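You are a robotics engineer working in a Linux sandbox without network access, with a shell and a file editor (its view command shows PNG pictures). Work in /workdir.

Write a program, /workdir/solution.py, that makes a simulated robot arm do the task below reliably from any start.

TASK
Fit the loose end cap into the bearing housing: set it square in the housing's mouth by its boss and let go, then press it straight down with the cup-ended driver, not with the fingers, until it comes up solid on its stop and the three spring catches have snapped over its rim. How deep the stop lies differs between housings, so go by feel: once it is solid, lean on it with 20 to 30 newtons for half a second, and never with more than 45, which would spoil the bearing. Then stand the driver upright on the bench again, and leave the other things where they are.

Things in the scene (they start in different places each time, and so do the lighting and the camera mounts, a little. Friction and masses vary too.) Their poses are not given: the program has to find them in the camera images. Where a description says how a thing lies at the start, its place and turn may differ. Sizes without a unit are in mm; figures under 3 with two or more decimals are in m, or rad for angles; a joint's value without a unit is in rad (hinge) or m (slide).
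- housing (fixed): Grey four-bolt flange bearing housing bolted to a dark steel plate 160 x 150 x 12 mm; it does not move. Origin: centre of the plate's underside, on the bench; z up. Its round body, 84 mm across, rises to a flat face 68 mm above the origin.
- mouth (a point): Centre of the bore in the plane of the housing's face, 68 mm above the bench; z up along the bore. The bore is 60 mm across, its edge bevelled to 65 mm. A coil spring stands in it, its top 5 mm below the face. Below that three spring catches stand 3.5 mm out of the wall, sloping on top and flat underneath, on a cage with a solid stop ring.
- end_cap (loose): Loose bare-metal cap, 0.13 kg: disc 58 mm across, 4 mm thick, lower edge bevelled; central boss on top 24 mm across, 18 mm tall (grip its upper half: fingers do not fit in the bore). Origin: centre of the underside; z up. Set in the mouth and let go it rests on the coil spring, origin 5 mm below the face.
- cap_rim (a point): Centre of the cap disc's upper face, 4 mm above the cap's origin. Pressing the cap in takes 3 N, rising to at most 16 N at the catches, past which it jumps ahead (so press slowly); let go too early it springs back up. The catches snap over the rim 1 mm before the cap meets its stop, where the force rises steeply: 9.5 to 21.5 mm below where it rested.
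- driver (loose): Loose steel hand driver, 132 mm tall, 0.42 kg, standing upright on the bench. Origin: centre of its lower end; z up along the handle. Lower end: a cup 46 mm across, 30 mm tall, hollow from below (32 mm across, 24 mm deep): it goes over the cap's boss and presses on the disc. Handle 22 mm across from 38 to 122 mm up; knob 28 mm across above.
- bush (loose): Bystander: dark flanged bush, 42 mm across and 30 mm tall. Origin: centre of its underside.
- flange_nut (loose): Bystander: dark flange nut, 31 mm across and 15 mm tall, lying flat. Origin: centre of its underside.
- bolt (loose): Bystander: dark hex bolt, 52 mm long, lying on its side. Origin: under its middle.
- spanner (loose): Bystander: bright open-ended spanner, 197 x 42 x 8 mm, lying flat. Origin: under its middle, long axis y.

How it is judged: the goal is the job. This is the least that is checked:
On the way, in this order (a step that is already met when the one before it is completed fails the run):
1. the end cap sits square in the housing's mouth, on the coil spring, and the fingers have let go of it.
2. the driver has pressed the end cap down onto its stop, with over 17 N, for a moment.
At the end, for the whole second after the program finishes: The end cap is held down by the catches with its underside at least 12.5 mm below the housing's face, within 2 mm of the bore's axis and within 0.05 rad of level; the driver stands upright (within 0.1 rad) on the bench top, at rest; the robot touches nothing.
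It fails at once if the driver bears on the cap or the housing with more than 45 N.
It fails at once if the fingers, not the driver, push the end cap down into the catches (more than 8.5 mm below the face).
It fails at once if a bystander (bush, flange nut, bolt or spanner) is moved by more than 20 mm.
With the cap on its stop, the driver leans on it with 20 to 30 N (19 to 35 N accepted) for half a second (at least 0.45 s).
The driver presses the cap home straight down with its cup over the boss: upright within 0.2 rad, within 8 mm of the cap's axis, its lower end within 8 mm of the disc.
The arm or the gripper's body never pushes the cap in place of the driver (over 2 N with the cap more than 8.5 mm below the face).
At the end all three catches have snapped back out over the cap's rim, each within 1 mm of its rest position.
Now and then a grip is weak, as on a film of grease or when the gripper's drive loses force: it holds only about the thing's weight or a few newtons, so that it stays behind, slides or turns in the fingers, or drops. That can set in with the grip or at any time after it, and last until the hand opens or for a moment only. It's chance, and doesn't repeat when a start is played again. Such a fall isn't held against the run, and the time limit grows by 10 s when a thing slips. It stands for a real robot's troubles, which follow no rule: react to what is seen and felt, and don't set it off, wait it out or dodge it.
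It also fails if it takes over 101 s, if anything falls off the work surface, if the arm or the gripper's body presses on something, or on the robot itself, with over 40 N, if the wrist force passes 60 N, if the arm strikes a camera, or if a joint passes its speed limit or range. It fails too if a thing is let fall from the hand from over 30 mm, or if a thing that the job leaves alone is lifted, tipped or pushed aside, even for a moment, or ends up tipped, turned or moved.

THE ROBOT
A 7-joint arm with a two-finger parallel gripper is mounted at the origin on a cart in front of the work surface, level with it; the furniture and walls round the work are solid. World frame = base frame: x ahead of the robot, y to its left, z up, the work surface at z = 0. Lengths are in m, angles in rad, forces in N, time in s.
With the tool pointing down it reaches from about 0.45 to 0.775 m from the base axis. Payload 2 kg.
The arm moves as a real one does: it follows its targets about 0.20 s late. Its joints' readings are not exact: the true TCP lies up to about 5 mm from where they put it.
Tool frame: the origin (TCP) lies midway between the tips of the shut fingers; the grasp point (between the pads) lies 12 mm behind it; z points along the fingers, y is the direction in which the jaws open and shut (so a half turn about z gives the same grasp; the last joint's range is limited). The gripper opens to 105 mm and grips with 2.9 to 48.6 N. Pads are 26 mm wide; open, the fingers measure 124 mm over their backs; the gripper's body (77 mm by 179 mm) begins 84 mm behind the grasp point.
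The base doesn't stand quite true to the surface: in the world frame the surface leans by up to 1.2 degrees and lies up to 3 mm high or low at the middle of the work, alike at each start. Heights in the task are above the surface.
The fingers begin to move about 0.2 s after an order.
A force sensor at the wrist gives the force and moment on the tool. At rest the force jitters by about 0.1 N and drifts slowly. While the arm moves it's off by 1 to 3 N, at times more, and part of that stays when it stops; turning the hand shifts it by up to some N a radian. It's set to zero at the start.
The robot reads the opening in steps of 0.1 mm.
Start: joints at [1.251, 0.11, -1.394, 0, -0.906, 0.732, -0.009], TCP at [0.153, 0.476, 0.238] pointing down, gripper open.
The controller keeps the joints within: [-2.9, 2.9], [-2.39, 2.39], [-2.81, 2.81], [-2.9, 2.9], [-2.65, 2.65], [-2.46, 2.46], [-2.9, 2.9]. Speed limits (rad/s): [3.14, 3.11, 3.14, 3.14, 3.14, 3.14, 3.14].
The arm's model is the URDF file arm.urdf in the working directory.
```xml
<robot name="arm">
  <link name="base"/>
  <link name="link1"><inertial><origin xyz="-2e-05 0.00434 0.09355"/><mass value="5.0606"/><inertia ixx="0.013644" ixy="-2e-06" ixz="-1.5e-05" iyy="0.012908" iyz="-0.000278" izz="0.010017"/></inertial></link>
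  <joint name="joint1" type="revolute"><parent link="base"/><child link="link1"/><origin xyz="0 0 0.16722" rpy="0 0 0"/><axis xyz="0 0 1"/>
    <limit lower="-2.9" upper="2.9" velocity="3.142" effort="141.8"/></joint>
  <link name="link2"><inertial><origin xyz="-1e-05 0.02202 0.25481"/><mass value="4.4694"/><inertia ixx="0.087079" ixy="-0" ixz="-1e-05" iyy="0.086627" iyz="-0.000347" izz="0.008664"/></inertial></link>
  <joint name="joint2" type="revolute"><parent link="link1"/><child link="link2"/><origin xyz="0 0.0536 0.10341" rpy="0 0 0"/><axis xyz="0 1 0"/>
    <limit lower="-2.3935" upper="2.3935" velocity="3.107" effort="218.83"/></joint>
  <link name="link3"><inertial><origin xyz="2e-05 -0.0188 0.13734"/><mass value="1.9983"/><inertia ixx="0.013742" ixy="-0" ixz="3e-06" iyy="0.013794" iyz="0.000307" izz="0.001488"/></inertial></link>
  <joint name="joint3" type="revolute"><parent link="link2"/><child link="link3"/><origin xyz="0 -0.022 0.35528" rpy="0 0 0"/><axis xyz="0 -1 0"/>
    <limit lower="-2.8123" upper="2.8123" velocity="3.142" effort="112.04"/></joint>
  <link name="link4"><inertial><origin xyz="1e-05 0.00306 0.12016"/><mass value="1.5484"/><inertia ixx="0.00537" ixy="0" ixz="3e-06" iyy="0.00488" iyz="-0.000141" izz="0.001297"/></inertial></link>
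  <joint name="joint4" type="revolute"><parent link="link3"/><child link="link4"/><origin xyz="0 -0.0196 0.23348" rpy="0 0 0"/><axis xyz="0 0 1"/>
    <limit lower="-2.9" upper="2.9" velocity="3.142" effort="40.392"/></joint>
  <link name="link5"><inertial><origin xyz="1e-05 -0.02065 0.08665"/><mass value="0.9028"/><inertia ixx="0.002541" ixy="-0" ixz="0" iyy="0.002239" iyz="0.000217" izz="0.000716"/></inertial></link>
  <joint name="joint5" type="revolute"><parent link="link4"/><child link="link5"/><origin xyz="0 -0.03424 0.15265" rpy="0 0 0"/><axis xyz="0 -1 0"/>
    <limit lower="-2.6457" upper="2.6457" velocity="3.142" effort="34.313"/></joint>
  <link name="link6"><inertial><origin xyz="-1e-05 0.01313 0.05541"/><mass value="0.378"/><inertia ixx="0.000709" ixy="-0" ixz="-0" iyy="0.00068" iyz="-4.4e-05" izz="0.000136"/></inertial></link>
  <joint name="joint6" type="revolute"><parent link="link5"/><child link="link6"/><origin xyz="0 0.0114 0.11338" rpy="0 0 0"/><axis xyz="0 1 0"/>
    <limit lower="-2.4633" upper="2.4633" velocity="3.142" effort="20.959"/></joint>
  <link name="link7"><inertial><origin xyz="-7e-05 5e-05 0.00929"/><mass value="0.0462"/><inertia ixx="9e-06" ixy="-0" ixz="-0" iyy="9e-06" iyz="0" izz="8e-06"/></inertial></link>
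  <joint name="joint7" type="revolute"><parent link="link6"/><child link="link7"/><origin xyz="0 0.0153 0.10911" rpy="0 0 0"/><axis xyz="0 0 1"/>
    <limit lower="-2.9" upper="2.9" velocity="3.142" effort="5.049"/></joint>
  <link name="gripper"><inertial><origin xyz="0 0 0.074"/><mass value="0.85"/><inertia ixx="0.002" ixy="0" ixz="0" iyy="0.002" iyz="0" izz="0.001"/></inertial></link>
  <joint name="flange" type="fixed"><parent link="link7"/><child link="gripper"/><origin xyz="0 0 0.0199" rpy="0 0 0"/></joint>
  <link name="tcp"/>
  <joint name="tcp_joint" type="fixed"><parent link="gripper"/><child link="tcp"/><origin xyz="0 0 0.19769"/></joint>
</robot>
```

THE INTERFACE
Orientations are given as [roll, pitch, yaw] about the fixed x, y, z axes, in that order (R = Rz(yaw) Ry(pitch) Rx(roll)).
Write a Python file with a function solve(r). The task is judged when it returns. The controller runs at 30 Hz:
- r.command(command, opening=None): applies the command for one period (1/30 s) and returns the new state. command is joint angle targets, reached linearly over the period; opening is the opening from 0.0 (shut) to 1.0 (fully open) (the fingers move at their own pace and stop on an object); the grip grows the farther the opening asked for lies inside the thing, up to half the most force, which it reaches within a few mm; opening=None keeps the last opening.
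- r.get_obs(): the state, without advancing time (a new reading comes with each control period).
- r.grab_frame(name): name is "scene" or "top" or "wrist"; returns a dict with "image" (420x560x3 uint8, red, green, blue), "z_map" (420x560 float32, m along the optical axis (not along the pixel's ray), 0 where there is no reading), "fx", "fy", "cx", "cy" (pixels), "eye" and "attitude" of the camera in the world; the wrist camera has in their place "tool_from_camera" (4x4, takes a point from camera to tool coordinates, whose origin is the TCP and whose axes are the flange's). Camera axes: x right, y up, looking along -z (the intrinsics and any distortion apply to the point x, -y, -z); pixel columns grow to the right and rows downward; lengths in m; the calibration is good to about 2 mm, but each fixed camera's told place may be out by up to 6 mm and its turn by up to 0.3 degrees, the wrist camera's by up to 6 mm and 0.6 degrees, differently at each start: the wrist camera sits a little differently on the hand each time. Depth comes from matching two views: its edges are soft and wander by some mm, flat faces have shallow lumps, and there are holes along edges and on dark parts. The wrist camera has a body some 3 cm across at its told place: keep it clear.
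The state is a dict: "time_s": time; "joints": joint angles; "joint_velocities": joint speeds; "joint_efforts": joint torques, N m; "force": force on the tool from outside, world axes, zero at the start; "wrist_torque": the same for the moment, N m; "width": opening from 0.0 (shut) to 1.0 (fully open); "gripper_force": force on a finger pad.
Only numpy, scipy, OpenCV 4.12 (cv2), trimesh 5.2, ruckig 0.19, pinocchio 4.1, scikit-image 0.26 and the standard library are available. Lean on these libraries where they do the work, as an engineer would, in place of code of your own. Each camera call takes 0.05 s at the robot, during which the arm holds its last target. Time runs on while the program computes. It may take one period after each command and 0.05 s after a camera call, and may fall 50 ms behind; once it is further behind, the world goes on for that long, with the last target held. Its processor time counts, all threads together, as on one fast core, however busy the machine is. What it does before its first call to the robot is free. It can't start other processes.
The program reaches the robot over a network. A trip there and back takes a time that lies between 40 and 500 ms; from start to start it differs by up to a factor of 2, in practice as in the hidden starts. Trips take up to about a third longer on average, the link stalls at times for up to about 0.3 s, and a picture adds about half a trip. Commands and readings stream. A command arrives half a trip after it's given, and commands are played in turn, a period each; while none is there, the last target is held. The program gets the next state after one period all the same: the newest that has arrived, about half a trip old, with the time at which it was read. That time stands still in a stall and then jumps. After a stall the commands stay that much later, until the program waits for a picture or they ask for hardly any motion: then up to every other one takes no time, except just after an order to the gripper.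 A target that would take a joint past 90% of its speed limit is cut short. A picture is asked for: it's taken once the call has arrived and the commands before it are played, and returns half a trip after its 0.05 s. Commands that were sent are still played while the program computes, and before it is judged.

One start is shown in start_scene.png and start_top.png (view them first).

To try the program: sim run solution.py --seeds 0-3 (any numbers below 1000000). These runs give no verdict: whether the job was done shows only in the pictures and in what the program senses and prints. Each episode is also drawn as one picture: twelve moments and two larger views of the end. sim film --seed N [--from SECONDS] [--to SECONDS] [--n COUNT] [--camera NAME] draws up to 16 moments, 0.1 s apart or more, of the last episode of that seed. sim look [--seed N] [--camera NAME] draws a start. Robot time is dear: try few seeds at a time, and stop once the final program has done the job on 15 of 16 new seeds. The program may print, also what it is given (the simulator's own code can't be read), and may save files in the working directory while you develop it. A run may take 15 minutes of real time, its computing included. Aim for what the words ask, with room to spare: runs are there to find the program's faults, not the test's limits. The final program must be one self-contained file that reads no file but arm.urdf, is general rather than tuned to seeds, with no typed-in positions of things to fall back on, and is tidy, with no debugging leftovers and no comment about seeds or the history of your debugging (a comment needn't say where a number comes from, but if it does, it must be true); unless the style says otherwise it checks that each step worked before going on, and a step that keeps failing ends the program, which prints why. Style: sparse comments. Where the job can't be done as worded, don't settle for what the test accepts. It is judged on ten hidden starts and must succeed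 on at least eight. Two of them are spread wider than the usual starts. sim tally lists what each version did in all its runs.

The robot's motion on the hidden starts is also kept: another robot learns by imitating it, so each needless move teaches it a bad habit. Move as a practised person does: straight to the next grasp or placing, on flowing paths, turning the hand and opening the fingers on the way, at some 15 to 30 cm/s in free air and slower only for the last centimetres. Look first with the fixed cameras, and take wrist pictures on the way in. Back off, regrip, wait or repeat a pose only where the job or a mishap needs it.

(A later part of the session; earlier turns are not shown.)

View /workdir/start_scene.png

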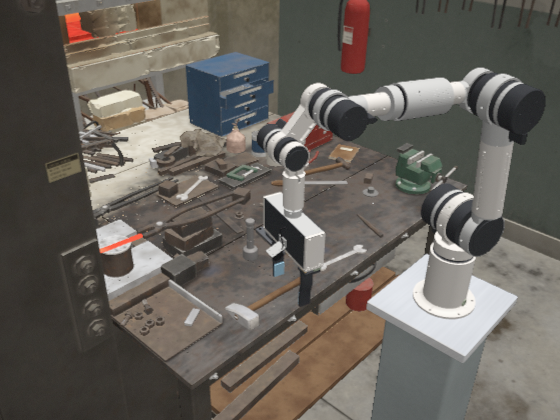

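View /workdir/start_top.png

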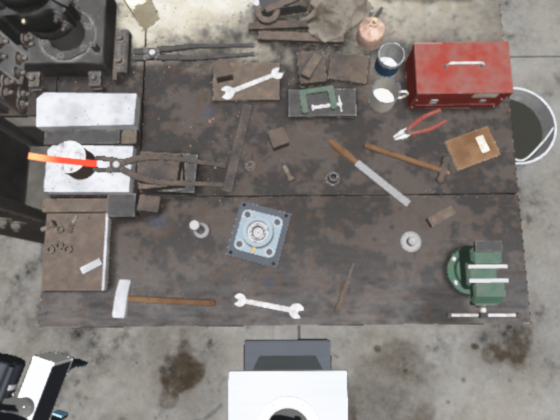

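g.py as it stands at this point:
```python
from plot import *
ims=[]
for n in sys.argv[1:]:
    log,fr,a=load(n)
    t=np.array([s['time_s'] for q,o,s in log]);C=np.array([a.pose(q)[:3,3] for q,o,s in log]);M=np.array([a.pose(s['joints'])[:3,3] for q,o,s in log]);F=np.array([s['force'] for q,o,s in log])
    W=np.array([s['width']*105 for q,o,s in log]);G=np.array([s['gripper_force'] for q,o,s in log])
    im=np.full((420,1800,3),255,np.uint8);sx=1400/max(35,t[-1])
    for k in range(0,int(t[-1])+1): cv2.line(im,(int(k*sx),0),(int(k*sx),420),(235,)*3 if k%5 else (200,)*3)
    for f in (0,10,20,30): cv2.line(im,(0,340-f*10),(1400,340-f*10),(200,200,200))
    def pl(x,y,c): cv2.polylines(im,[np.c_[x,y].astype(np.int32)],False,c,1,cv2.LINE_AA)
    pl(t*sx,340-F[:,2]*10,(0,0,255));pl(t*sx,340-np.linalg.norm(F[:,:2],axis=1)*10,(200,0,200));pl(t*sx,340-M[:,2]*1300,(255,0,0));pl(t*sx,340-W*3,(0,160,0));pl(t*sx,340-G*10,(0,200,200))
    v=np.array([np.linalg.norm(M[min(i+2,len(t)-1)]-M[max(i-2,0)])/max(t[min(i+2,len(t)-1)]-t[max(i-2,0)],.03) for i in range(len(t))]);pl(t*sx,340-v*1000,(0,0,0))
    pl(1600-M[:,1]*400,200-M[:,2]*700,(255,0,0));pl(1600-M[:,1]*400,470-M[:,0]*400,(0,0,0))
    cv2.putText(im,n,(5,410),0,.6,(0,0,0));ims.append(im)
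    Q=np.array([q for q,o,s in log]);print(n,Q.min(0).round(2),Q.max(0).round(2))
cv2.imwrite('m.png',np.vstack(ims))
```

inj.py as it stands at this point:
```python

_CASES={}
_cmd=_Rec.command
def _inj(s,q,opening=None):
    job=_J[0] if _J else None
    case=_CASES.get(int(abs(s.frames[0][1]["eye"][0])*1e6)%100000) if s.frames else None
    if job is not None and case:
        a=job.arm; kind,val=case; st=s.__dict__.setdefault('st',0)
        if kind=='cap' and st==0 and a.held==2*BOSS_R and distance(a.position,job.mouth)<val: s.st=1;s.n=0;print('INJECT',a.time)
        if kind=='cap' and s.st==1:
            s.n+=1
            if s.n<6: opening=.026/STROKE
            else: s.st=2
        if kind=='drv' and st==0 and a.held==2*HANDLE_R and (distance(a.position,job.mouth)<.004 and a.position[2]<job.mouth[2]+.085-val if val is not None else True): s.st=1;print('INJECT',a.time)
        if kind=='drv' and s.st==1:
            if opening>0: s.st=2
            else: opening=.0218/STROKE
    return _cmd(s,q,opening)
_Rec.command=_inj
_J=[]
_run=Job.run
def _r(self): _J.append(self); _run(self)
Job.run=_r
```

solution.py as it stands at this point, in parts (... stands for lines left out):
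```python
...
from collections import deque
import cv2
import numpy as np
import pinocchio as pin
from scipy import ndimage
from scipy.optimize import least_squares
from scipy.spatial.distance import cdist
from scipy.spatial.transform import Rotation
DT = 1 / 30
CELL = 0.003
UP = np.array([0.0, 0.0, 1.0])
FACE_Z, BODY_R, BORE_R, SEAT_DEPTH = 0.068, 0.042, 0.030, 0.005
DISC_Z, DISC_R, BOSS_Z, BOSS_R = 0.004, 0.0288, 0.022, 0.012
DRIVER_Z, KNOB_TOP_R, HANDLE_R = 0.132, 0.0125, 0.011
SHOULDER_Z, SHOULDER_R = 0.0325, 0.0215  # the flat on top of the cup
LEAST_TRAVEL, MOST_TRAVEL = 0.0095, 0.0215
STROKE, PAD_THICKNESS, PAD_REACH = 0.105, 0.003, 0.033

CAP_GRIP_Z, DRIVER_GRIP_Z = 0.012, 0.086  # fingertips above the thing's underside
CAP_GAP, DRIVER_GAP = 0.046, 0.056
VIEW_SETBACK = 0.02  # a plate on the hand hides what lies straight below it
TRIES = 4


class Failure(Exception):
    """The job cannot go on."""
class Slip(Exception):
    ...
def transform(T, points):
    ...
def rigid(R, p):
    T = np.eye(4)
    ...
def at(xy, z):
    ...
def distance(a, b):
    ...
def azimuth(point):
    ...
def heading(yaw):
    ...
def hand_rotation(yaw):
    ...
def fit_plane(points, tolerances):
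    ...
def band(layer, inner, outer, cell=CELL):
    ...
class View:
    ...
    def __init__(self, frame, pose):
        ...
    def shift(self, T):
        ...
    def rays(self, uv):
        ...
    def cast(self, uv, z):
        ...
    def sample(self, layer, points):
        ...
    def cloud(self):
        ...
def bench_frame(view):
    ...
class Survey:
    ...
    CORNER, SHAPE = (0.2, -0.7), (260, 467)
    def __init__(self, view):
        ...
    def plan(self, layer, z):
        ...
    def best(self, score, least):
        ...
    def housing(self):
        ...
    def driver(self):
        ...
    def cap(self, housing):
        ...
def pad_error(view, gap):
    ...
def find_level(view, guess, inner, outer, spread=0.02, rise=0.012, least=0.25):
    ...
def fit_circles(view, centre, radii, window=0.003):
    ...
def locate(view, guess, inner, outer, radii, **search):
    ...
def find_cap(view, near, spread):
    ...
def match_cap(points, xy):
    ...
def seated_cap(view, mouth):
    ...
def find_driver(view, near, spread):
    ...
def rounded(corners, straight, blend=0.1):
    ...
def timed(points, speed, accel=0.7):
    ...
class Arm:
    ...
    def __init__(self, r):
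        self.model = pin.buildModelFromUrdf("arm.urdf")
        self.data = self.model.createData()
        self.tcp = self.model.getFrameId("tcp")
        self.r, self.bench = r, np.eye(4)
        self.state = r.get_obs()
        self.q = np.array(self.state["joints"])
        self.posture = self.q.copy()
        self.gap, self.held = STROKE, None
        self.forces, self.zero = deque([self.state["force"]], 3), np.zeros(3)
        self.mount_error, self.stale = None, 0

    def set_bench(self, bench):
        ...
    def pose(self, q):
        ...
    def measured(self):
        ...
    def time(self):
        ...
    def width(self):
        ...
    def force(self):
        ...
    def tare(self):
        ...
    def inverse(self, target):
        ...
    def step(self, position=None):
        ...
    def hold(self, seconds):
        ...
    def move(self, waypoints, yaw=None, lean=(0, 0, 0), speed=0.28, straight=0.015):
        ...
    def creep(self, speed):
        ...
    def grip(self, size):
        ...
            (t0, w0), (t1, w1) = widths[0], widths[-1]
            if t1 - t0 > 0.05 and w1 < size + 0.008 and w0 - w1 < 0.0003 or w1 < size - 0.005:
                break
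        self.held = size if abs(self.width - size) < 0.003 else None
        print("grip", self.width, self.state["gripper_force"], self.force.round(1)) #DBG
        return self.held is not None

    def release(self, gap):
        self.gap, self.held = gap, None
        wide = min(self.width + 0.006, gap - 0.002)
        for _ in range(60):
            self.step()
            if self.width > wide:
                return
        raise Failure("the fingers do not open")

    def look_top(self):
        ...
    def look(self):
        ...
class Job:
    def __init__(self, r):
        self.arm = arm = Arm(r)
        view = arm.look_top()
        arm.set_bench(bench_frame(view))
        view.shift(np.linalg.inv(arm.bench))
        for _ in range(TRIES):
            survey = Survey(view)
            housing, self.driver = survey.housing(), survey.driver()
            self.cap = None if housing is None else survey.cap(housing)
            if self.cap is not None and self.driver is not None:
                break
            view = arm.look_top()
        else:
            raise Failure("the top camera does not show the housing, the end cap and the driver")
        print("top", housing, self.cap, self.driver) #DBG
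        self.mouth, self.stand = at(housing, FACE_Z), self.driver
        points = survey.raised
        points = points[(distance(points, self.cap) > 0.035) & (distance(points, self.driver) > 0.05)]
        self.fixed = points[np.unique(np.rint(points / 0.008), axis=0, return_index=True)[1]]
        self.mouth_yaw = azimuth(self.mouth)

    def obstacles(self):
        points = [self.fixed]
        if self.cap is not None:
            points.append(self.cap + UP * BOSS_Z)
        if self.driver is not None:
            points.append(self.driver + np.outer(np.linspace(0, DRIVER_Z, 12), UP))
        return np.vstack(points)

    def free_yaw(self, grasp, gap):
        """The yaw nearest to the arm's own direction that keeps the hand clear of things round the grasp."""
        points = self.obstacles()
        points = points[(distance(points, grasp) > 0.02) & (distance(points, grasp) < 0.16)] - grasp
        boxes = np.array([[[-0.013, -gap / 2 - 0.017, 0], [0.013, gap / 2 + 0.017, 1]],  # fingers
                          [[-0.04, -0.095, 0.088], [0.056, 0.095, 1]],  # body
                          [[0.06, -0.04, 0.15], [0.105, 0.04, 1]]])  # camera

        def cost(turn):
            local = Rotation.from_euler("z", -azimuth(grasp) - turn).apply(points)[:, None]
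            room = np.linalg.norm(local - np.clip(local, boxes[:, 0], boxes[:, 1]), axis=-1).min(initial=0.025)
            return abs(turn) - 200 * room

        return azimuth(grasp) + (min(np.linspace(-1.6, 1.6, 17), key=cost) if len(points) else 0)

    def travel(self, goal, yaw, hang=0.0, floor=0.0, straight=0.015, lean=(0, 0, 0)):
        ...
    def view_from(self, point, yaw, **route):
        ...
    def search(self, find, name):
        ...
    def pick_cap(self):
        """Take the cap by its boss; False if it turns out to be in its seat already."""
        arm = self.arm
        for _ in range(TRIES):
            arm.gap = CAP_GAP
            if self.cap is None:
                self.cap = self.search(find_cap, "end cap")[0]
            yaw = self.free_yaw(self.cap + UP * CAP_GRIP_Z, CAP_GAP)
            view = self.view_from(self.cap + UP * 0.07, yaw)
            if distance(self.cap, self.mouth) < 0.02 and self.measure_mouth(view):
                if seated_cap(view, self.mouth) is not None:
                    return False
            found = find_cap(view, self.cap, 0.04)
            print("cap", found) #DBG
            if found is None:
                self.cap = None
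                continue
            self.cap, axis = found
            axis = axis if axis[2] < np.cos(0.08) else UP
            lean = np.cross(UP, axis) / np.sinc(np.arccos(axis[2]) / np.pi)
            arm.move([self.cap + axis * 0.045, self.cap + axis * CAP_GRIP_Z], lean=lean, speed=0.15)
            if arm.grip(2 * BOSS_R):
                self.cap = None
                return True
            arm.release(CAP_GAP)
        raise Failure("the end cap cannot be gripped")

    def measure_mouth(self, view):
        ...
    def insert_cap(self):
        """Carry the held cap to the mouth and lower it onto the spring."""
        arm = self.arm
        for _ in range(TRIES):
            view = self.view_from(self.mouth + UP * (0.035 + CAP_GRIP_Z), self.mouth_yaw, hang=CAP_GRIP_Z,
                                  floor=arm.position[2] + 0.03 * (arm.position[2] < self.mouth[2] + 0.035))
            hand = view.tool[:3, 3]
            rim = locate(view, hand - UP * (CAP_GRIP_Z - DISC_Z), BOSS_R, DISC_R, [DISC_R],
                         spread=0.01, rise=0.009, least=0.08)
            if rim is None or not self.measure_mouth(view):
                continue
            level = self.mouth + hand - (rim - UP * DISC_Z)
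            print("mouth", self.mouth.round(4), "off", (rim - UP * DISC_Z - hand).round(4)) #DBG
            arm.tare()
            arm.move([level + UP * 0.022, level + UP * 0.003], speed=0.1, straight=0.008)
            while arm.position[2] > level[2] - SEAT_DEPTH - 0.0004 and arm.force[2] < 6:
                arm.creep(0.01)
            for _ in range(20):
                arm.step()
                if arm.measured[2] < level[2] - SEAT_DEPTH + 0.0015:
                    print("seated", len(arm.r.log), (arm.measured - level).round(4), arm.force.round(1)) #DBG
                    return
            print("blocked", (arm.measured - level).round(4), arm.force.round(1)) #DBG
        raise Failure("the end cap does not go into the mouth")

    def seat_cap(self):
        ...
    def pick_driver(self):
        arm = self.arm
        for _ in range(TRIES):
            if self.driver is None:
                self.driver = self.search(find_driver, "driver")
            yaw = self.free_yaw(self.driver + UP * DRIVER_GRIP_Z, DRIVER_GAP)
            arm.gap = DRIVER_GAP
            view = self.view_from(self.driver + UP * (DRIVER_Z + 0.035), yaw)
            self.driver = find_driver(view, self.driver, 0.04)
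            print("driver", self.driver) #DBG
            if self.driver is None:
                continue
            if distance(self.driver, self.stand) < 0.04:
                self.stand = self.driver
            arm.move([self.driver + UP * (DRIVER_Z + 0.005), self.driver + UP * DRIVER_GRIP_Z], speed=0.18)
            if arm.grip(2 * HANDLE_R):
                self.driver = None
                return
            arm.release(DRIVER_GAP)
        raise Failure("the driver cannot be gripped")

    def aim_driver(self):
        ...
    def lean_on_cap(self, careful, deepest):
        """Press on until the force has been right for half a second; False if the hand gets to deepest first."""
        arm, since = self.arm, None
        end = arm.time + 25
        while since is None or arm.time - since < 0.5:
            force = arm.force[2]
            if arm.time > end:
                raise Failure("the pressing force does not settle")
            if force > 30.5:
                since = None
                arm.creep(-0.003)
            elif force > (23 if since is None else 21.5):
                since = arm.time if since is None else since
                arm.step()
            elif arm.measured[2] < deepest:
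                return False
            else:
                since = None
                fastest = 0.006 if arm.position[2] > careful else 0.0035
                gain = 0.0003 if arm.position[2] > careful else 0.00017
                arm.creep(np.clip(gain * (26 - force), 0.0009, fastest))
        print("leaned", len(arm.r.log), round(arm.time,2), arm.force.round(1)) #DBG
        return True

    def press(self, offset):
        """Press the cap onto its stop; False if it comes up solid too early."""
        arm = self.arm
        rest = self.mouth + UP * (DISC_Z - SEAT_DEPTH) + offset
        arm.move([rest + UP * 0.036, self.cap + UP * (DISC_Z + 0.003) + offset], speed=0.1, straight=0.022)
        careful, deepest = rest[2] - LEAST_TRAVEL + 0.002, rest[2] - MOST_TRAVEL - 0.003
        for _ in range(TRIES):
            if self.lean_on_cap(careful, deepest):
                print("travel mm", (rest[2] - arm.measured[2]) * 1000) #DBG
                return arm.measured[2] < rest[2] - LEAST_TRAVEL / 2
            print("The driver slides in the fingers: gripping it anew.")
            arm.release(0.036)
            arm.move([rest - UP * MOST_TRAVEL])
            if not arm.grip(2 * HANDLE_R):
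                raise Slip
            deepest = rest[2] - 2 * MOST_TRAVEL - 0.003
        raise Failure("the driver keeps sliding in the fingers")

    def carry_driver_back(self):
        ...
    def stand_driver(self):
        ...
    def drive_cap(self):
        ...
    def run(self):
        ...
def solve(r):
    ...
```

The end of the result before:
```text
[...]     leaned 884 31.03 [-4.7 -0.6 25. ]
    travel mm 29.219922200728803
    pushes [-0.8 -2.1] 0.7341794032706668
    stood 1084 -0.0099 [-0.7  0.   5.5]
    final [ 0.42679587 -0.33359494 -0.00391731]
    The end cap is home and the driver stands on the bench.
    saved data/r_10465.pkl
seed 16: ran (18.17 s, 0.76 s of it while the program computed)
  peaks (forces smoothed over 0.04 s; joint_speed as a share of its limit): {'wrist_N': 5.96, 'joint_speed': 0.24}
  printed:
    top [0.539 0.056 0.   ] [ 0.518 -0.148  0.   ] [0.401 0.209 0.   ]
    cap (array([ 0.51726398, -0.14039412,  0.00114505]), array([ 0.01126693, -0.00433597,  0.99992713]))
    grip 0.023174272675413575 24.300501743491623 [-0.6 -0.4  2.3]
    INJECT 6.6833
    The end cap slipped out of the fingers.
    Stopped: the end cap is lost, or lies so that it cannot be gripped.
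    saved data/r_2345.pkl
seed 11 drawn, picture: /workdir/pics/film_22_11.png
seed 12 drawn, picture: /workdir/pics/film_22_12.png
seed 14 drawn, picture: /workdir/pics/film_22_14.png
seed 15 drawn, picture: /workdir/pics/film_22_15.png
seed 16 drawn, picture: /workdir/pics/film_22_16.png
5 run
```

```bash
cd /workdir; python g.py 6436 10465 7608 >/dev/null; cp m.png m2.png; cat > fr.py <<'E'
import pickle,numpy as np,cv2,sys
F=[]
for a in sys.argv[1:]:
    n,idx=a.split(':');log,fr=pickle.load(open(f'data/r_{n}.pkl','rb'));F+=[fr[int(i)][1]['image'][...,::-1] for i in idx.split(',')]
while len(F)%3:F.append(F[0]*0)
cv2.imwrite('m.png',np.vstack([np.hstack(F[i:i+3]) for i in range(0,len(F),3)]))
E
python fr.py 2345:2,3,4 7608:2,3,4 11280:3,4,5
```

View /workdir/m.png

View /workdir/m2.png

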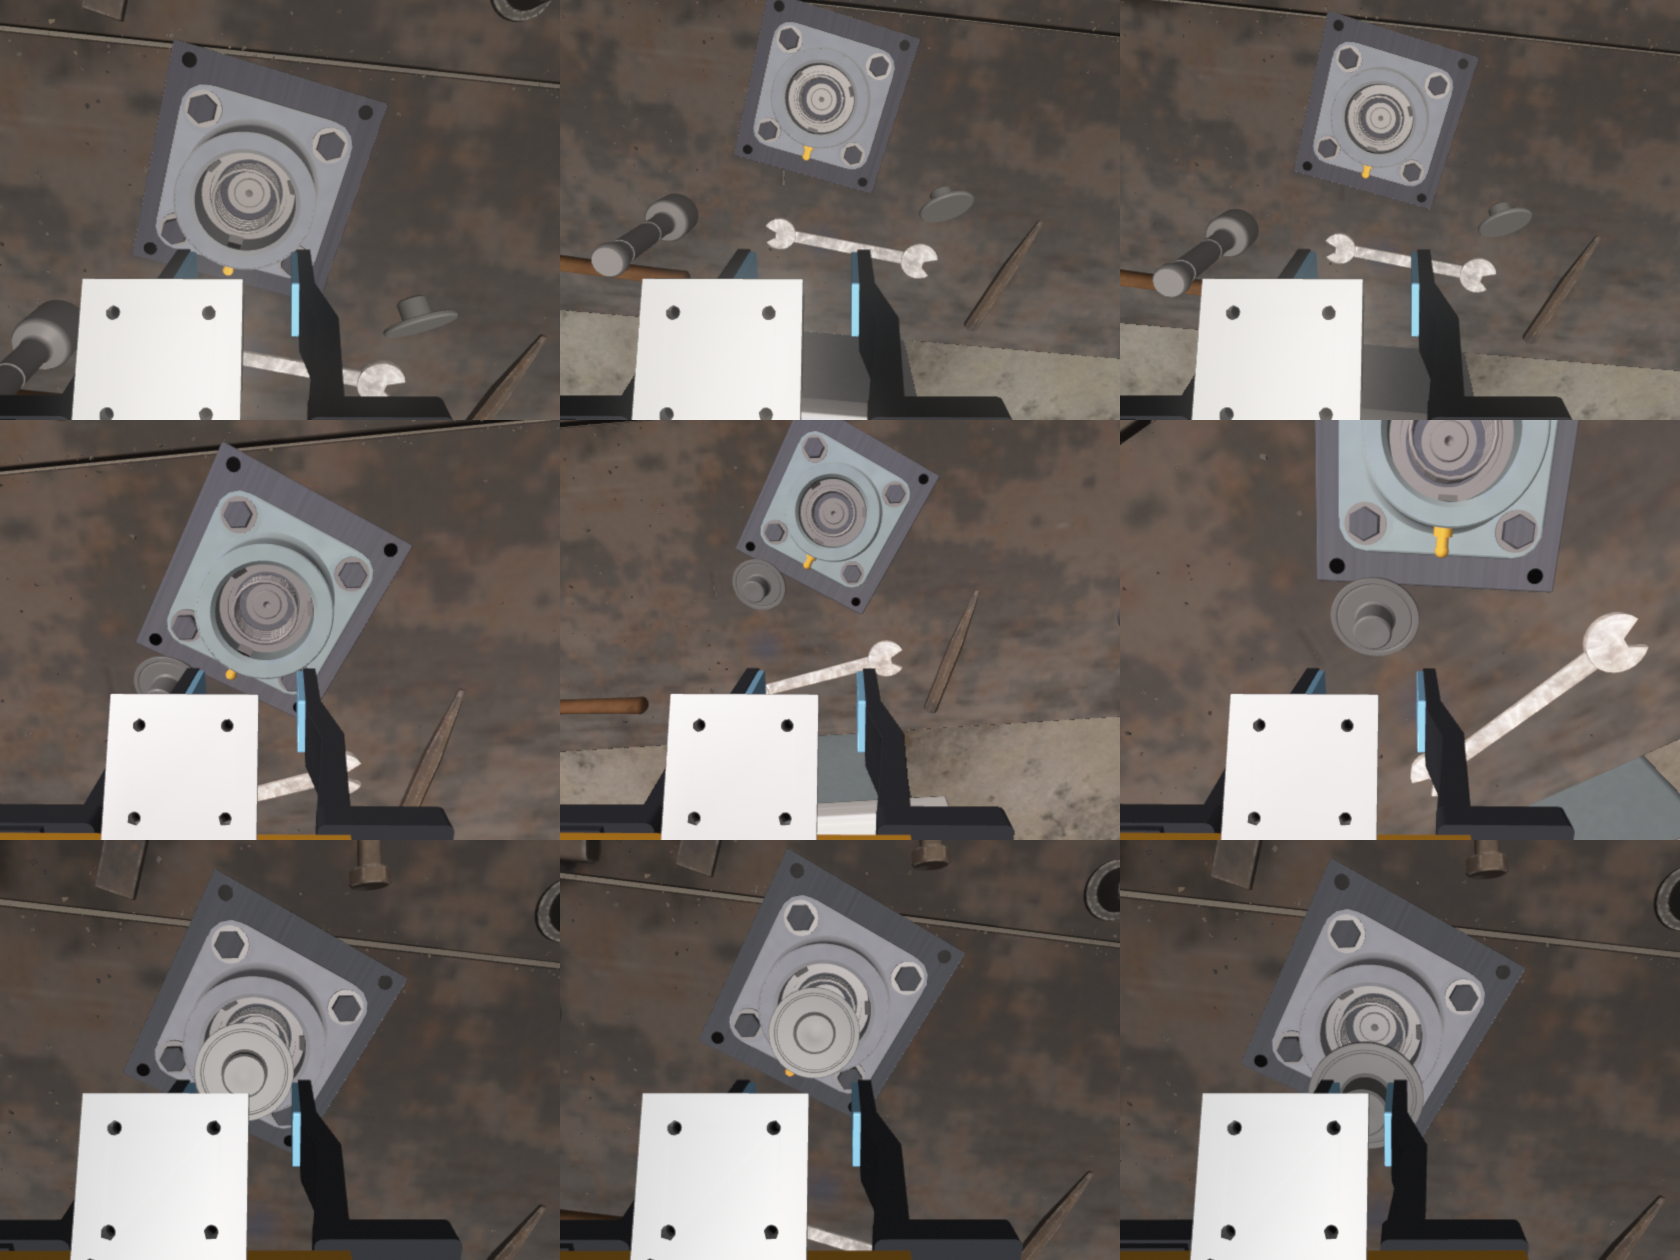

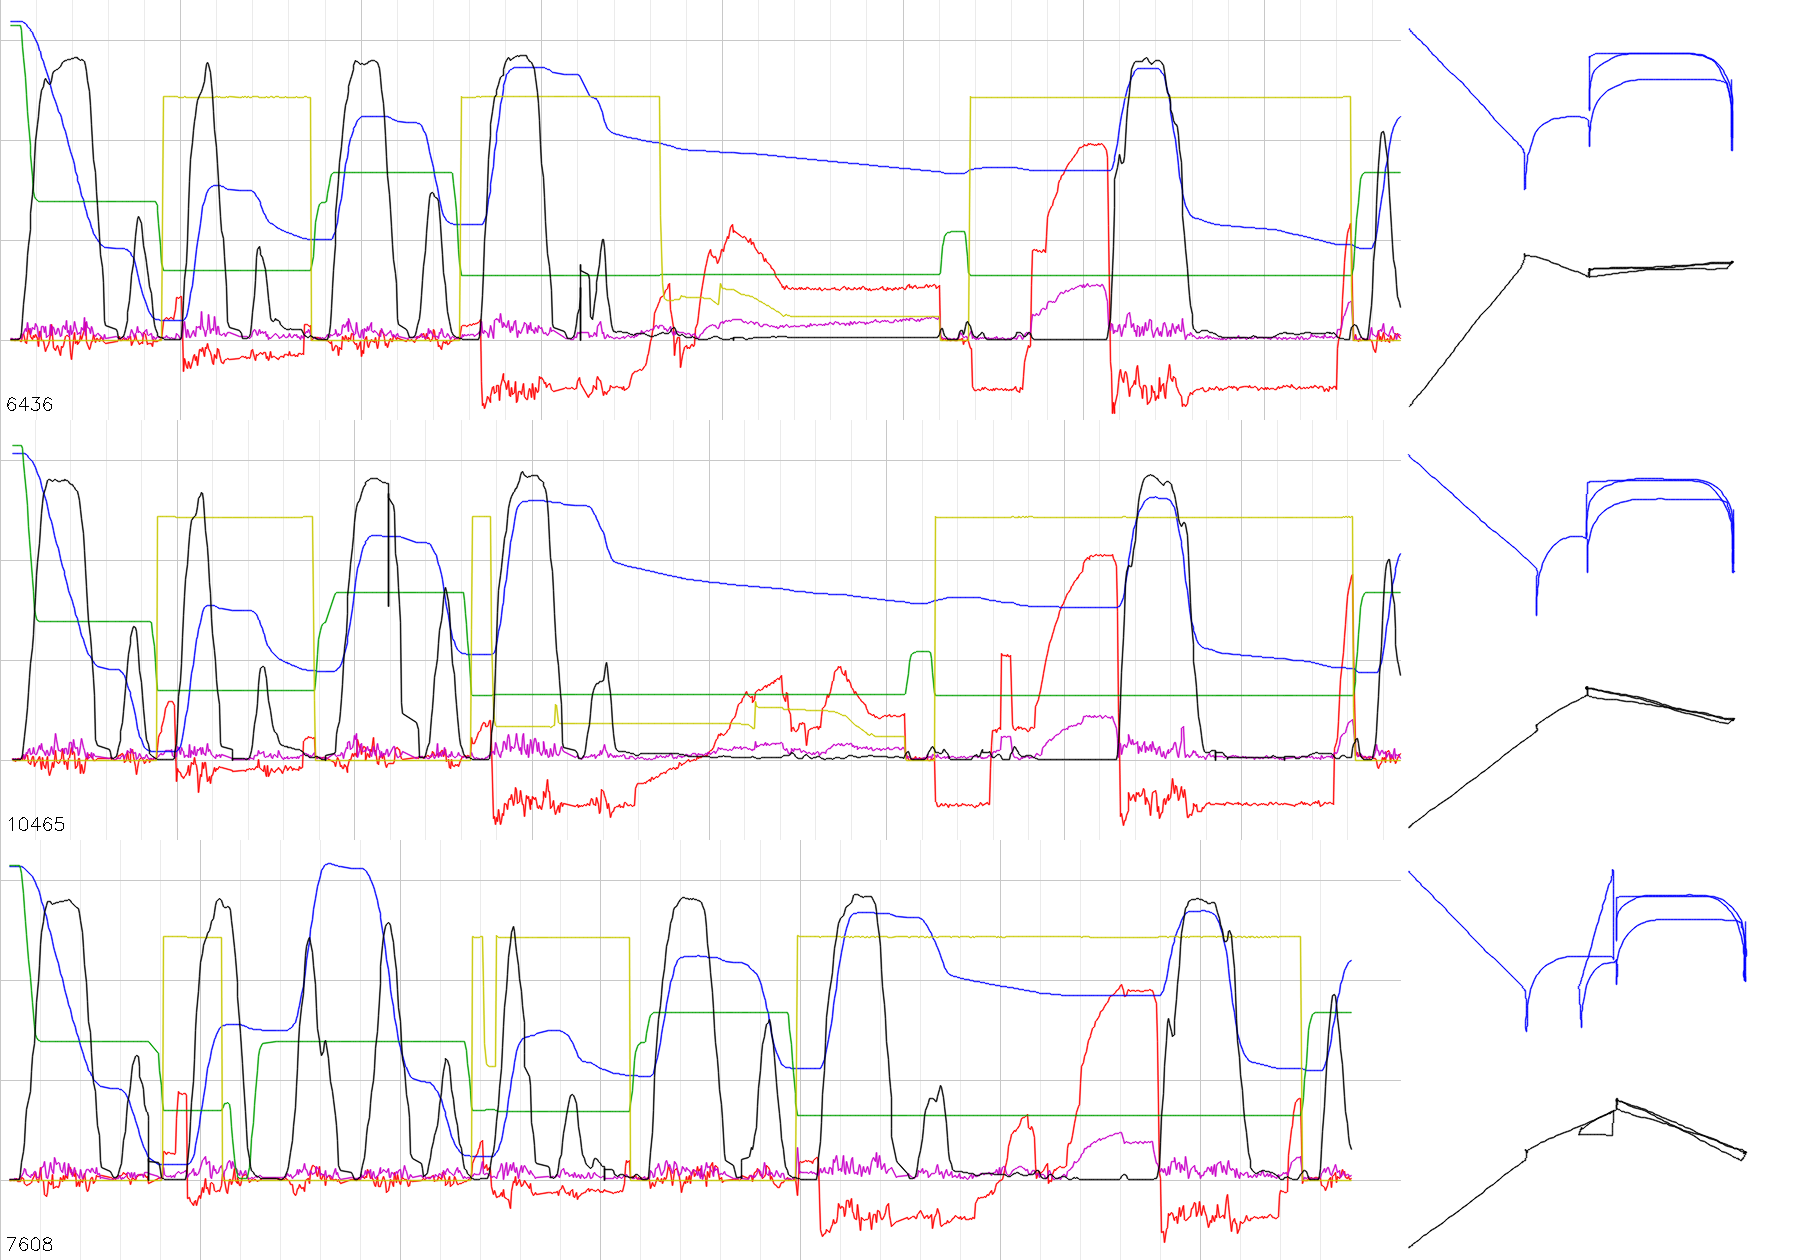

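```bash
cd /workdir; python - <<'E'
s=open('solution.py').read()
def rep(a,b,n=1):
    global s
    assert s.count(a)>=1,a
    s=s.replace(a,b)
rep("CAP_GAP, DRIVER_GAP = 0.046, 0.056","OPEN_GAP = 0.05")
s=s.replace('CAP_GAP','OPEN_GAP').replace('DRIVER_GAP','OPEN_GAP')
rep("self.gap, self.held = STROKE, None","self.gap, self.held = OPEN_GAP, None")
rep("            arm.gap = OPEN_GAP\n","")
rep("def release(self, gap):","def release(self, gap=OPEN_GAP):");rep("release(OPEN_GAP)","release()")
rep("def free_yaw(self, grasp, gap):","def free_yaw(self, grasp, own_radius=0.02):")
rep("(distance(points, grasp) > 0.02)","(distance(points, grasp) > own_radius)")
rep("[[-0.013, -gap / 2 - 0.017, 0], [0.013, gap / 2 + 0.017, 1]]","[[-0.013, -0.042, 0], [0.013, 0.042, 1]]")
rep("initial=0.025","initial=0.02")
rep(", OPEN_GAP)",")")
rep("        self.mouth_yaw = azimuth(self.mouth)\n","        self.mouth_yaw = self.free_yaw(self.mouth + UP * (CAP_GRIP_Z - SEAT_DEPTH), own_radius=0.07)\n        self.levelled = False\n")
rep('''            self.cap, axis = found
''','''            self.cap, axis = found
            if not self.levelled:
                # The cap starts on the bench, so it gives the bench's height as the arm reckons it.
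                arm.set_bench(arm.bench @ rigid(np.eye(3), UP * self.cap[2]))
                self.cap, self.levelled = at(self.cap, 0), True
''')
rep(''' self.mouth_yaw, hang=CAP_GRIP_Z,
                                  floor=arm.position[2] + 0.03 * (arm.position[2] < self.mouth[2] + 0.035))''',' self.mouth_yaw, hang=CAP_GRIP_Z)')
a=s.index('            while arm.position[2] > level[2] - SEAT_DEPTH');b=s.index('        raise Failure("the end cap does not go')
s=s[:a]+'''            while arm.position[2] > level[2] - SEAT_DEPTH:
                if arm.measured[2] < level[2] + 0.004 and arm.force[2] > 2:
                    break
                arm.creep(0.006)
            print("creep end", (arm.position - level).round(4), arm.force.round(1)) #DBG
            arm.hold(0.25)
            print("seated", (arm.measured - level).round(4), arm.force.round(1)) #DBG
            if arm.force[2] < 6:
                return
            print("The end cap is caught on the mouth's edge.")
'''+s[b:]
rep("if distance(self.driver, self.stand) < 0.04:","if self.driver[2] < 0.01:")
rep('''        careful, deepest = rest[2] - LEAST_TRAVEL + 0.002, rest[2] - MOST_TRAVEL - 0.003
''','''        careful, allowance = rest[2] - LEAST_TRAVEL + 0.002, MOST_TRAVEL + 0.003
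        deepest = rest[2] - allowance
''')
rep('''            arm.move([rest - UP * MOST_TRAVEL])
''','''            arm.move([rest - UP * allowance])
            arm.hold(0.2)
''')
rep("deepest = rest[2] - 2 * MOST_TRAVEL - 0.003","deepest = rest[2] - 2 * allowance")
rep('''                print("travel mm", (rest[2] - arm.measured[2]) * 1000) #DBG
                return arm.measured[2] < rest[2] - LEAST_TRAVEL / 2''','''                travel = rest[2] - arm.measured[2]
                print(f"Leaned on the cap with {arm.force[2]:.1f} N, after {travel * 1000:.1f} mm of travel.")
                return travel > LEAST_TRAVEL / 2''')
rep('''                fastest = 0.006 if arm.position[2] > careful else 0.0035
                gain = 0.0003 if arm.position[2] > careful else 0.00017
''','''                gain, fastest = (0.0003, 0.006) if arm.position[2] > careful else (0.00017, 0.0035)
''')
rep('''        """Press on until the force has been right for half a second; False if the hand gets to deepest first."""''','''        """Press on, more slowly below the height careful, until the force has been right for half a second.

        False if the hand sinks to the height deepest first, which means that the driver slides in the fingers.
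        """''')
open('work.py','w').write(s)
E
cat > mk.sh <<'E'
grep -v '#DBG' work.py > solution.py
E
sh mk.sh; python - <<'E'
s=open('/workdir/inj.py').read()
s=s.replace("opening=.0218/STROKE","opening=.0226/STROKE")
s+='''
_cb=Job.carry_driver_back
def _cb2(self):
    ok=_cb(self); r=self.arm.r
    if _CASES.get(int(abs(r.frames[0][1]["eye"][0])*1e6)%100000,[0])[0]=='again' and not hasattr(self,'x'): self.x=1; return False
    return ok
Job.carry_driver_back=_cb2
'''
open('/workdir/inj.py','w').write(s)
E
(cat work.py rec.py inj.py; echo "_CASES.update({10465:('drv',.001),27398:('again',0),31269:('cap',.3)})") > dev.py; sim run dev.py --seeds 10,13,15,17 | grep -v -e circ -e '  travel [0-9]' -e mount
```

```text
seed 10: ran (32.61 s, 0.51 s of it while the program computed)
  peaks (forces smoothed over 0.04 s; joint_speed as a share of its limit): {'wrist_N': 21.45, 'joint_speed': 0.32}
  printed:
    top [0.599 0.056 0.   ] [ 0.377 -0.283  0.   ] [0.431 0.149 0.   ]
    cap (array([ 0.37393476, -0.28154033,  0.00247649]), array([ 4.84638130e-04, -2.33639126e-03,  9.99997153e-01]))
    grip 0.02302852253280091 24.30340724531561 [-0.   0.1  2.2]
    mouth [0.5981 0.0547 0.0661] off [-0.0019 -0.0002 -0.0125]
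    creep end [-0.    -0.    -0.005] [ 0.2 -0.2 -0.4]
    seated [ 0.      0.0002 -0.0045] [ 0.  -1.1  0.7]
    driver [ 0.42671837  0.14737308 -0.00292747]
    grip 0.021571021106674273 24.251681976020336 [ 0.4 -0.6  2.7]
       seat [-0.0056  0.0011 -0.0003] 0.9212218649517685 0.017866029308649906
    aim [0.5974 0.0547 0.0657] [0.59741842 0.05469257 0.06131848] [ 0.001  -0.0006 -0.0862]
    leaned 733 26.04 [-4.6  0.  24.5]
    Leaned on the cap with 24.5 N, after 17.6 mm of travel.
    pushes [-1.3 -1.9 -2.4] 0.37895288755286494
    stood 832 0.0003 [-1.5 -0.3  5.1]
    final [ 0.42736332  0.14828394 -0.00226315]
    The end cap is home and the driver stands on the bench.
    saved data/r_18724.pkl
seed 13: ran (40.69 s, 0.38 s of it while the program computed)
  peaks (forces smoothed over 0.04 s; joint_speed as a share of its limit): {'wrist_N': 21.5, 'joint_speed': 0.28}
  printed:
    top [0.605 0.035 0.   ] [ 0.467 -0.319  0.   ] [0.44  0.215 0.   ]
    cap (array([ 0.45568029, -0.32176568, -0.00654736]), array([0.01676241, 0.00529463, 0.99984548]))
    grip 0.023174272675413575 24.30470452643931 [0.2 0.2 2.1]
    INJECT 7.0083
    The end cap slipped out of the fingers.
    cap (array([ 0.50526498, -0.22337553, -0.00058865]), array([0.00944046, 0.00501717, 0.99994285]))
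    grip 0.023174272675413575 24.30235666455701 [-0.1 -0.4  2.2]
    The end cap slipped out of the fingers.
    cap (array([ 5.03223573e-01, -2.22786301e-01, -4.34535966e-04]), array([0.00979202, 0.00949689, 0.99990696]))
    grip 0.023174272675413575 24.30192857980728 [-0.  -0.4  2.1]
    mouth [0.5954 0.0331 0.0661] off [ 0.0002 -0.0006 -0.0127]
    creep end [ 0.     0.    -0.005] [-0.2 -0.1  0.4]
    seated [-0.     -0.     -0.0046] [-0.3  0.   1.1]
    driver [ 0.4267434   0.21389368 -0.00209708]
    grip 0.021425270964061608 24.300559926778078 [-0.6  0.1  3.2]
       seat [-0.0112 -0.007  -0.0002] 0.941397445529677 0.017913339349860988
    aim [0.5957 0.0317 0.0658] [0.59566382 0.03168371 0.06158079] [ 0.0001 -0.0011 -0.0854]
    leaned 938 34.12 [-5.4  1.6 25.3]
    Leaned on the cap with 25.3 N, after 10.7 mm of travel.
    pushes [-1.4 -2.6 -1.4] -0.3549818391094339
    stood 1041 0.0003 [-1.4  0.8  4.6]
    final [ 0.42729149  0.2134242  -0.00092625]
    The end cap is home and the driver stands on the bench.
    saved data/r_31269.pkl
seed 15: ran (42.77 s, 0.18 s of it while the program computed)
  peaks (forces smoothed over 0.04 s; joint_speed as a share of its limit): {'wrist_N': 22.61, 'joint_speed': 0.2}
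  printed:
    top [0.509 0.032 0.   ] [0.419 0.164 0.   ] [ 0.431 -0.331  0.   ]
    cap (array([ 0.41281646,  0.1595251 , -0.00594064]), array([0.01701152, 0.00410255, 0.99984688]))
    grip 0.023174272675413575 24.301959984877612 [-0.4 -0.3  2.7]
    mouth [0.5055 0.0317 0.0682] off [ 0.      0.0001 -0.012 ]
    creep end [ 0.     0.    -0.005] [-0.1  0.2  0.1]
    seated [ 0.     -0.0004 -0.0037] [-0.   0.3  0. ]
    driver [ 0.42592974 -0.33355146  0.00086246]
    grip 0.021425270964061608 24.305907748639584 [-0.5 -0.3  2.4]
       seat [-0.0187 -0.0017 -0.0002] 0.9366993217784476 0.01788786046083315
    aim [0.5039 0.0326 0.0675] [0.50387503 0.03255859 0.06330422] [-0.0011  0.0003 -0.0863]
    INJECT 17.975
    The driver slides in the fingers: gripping it anew.
    grip 0.021425270964061608 24.30051863193512 [-0.3  0.7  4.6]
    leaned 921 32.04 [-4.8 -0.1 26.8]
    Leaned on the cap with 26.8 N, after 37.1 mm of travel.
    pushes [-2.  -2.5] -1.0233455530330566
    stood 1145 -0.0179 [-0.4  0.7  4.9]
    final [ 0.42506792 -0.33287946  0.00154293]
    The end cap is home and the driver stands on the bench.
    saved data/r_10465.pkl
seed 17: ran (42.61 s, 0.27 s of it while the program computed)
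  peaks (forces smoothed over 0.04 s; joint_speed as a share of its limit): {'wrist_N': 19.78, 'joint_speed': 0.18}
  printed:
    top [0.563 0.02  0.   ] [0.479 0.269 0.   ] [ 0.383 -0.364  0.   ]
    cap (array([ 0.48043397,  0.26183672, -0.00610974]), array([1.98231237e-04, 9.64557680e-03, 9.99953461e-01]))
    grip 0.023174272675413575 24.300956663209945 [ 0.  -0.4  2.3]
    mouth [0.567  0.018  0.0681] off [-0.0004 -0.0003 -0.0125]
    creep end [ 0.    -0.    -0.005] [-0.1 -0.3  0.2]
    seated [ 0.      0.0002 -0.0044] [-0.1 -0.2  0.2]
    driver [ 0.38528346 -0.36651764  0.00058357]
    grip 0.021571021106674273 24.304084964096546 [-0.7 -0.8  2.9]
       seat [-0.0078 -0.0101 -0.0003] 0.9314857582755967 0.01801292936067513
    aim [0.5666 0.0188 0.0678] [0.56661085 0.01875439 0.06347744] [ 0.0004 -0.0016 -0.0885]
    leaned 740 25.87 [-4.4  0.1 25.1]
    Leaned on the cap with 25.1 N, after 19.5 mm of travel.
    pushes [-1.2 -0.2 -1.6] -0.6989717755120903
    The end cap sprang back up.
       seat [-0.0112 -0.0122 -0.0194] 0.9290271132376395 0.017878878393470556
    aim [0.5666 0.0187 0.068 ] [0.56655763 0.01873715 0.0446557 ] [ 0.0003 -0.0015 -0.0885]
    leaned 1034 35.95 [-3.7  0.3 24.3]
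    Leaned on the cap with 24.3 N, after 19.6 mm of travel.
    pushes [-1.8 -1.4 -1.1] 0.02342556859667244
    stood 1138 0.003 [0.1 0.1 5. ]
    final [ 0.38511535 -0.3666408   0.00184262]
    The end cap is home and the driver stands on the bench.
    saved data/r_27398.pkl
seed 10 drawn, picture: /workdir/pics/film_26_10.png
seed 13 drawn, picture: /workdir/pics/film_26_13.png
seed 15 drawn, picture: /workdir/pics/film_26_15.png
seed 17 drawn, picture: /workdir/pics/film_26_17.png
4 run
```

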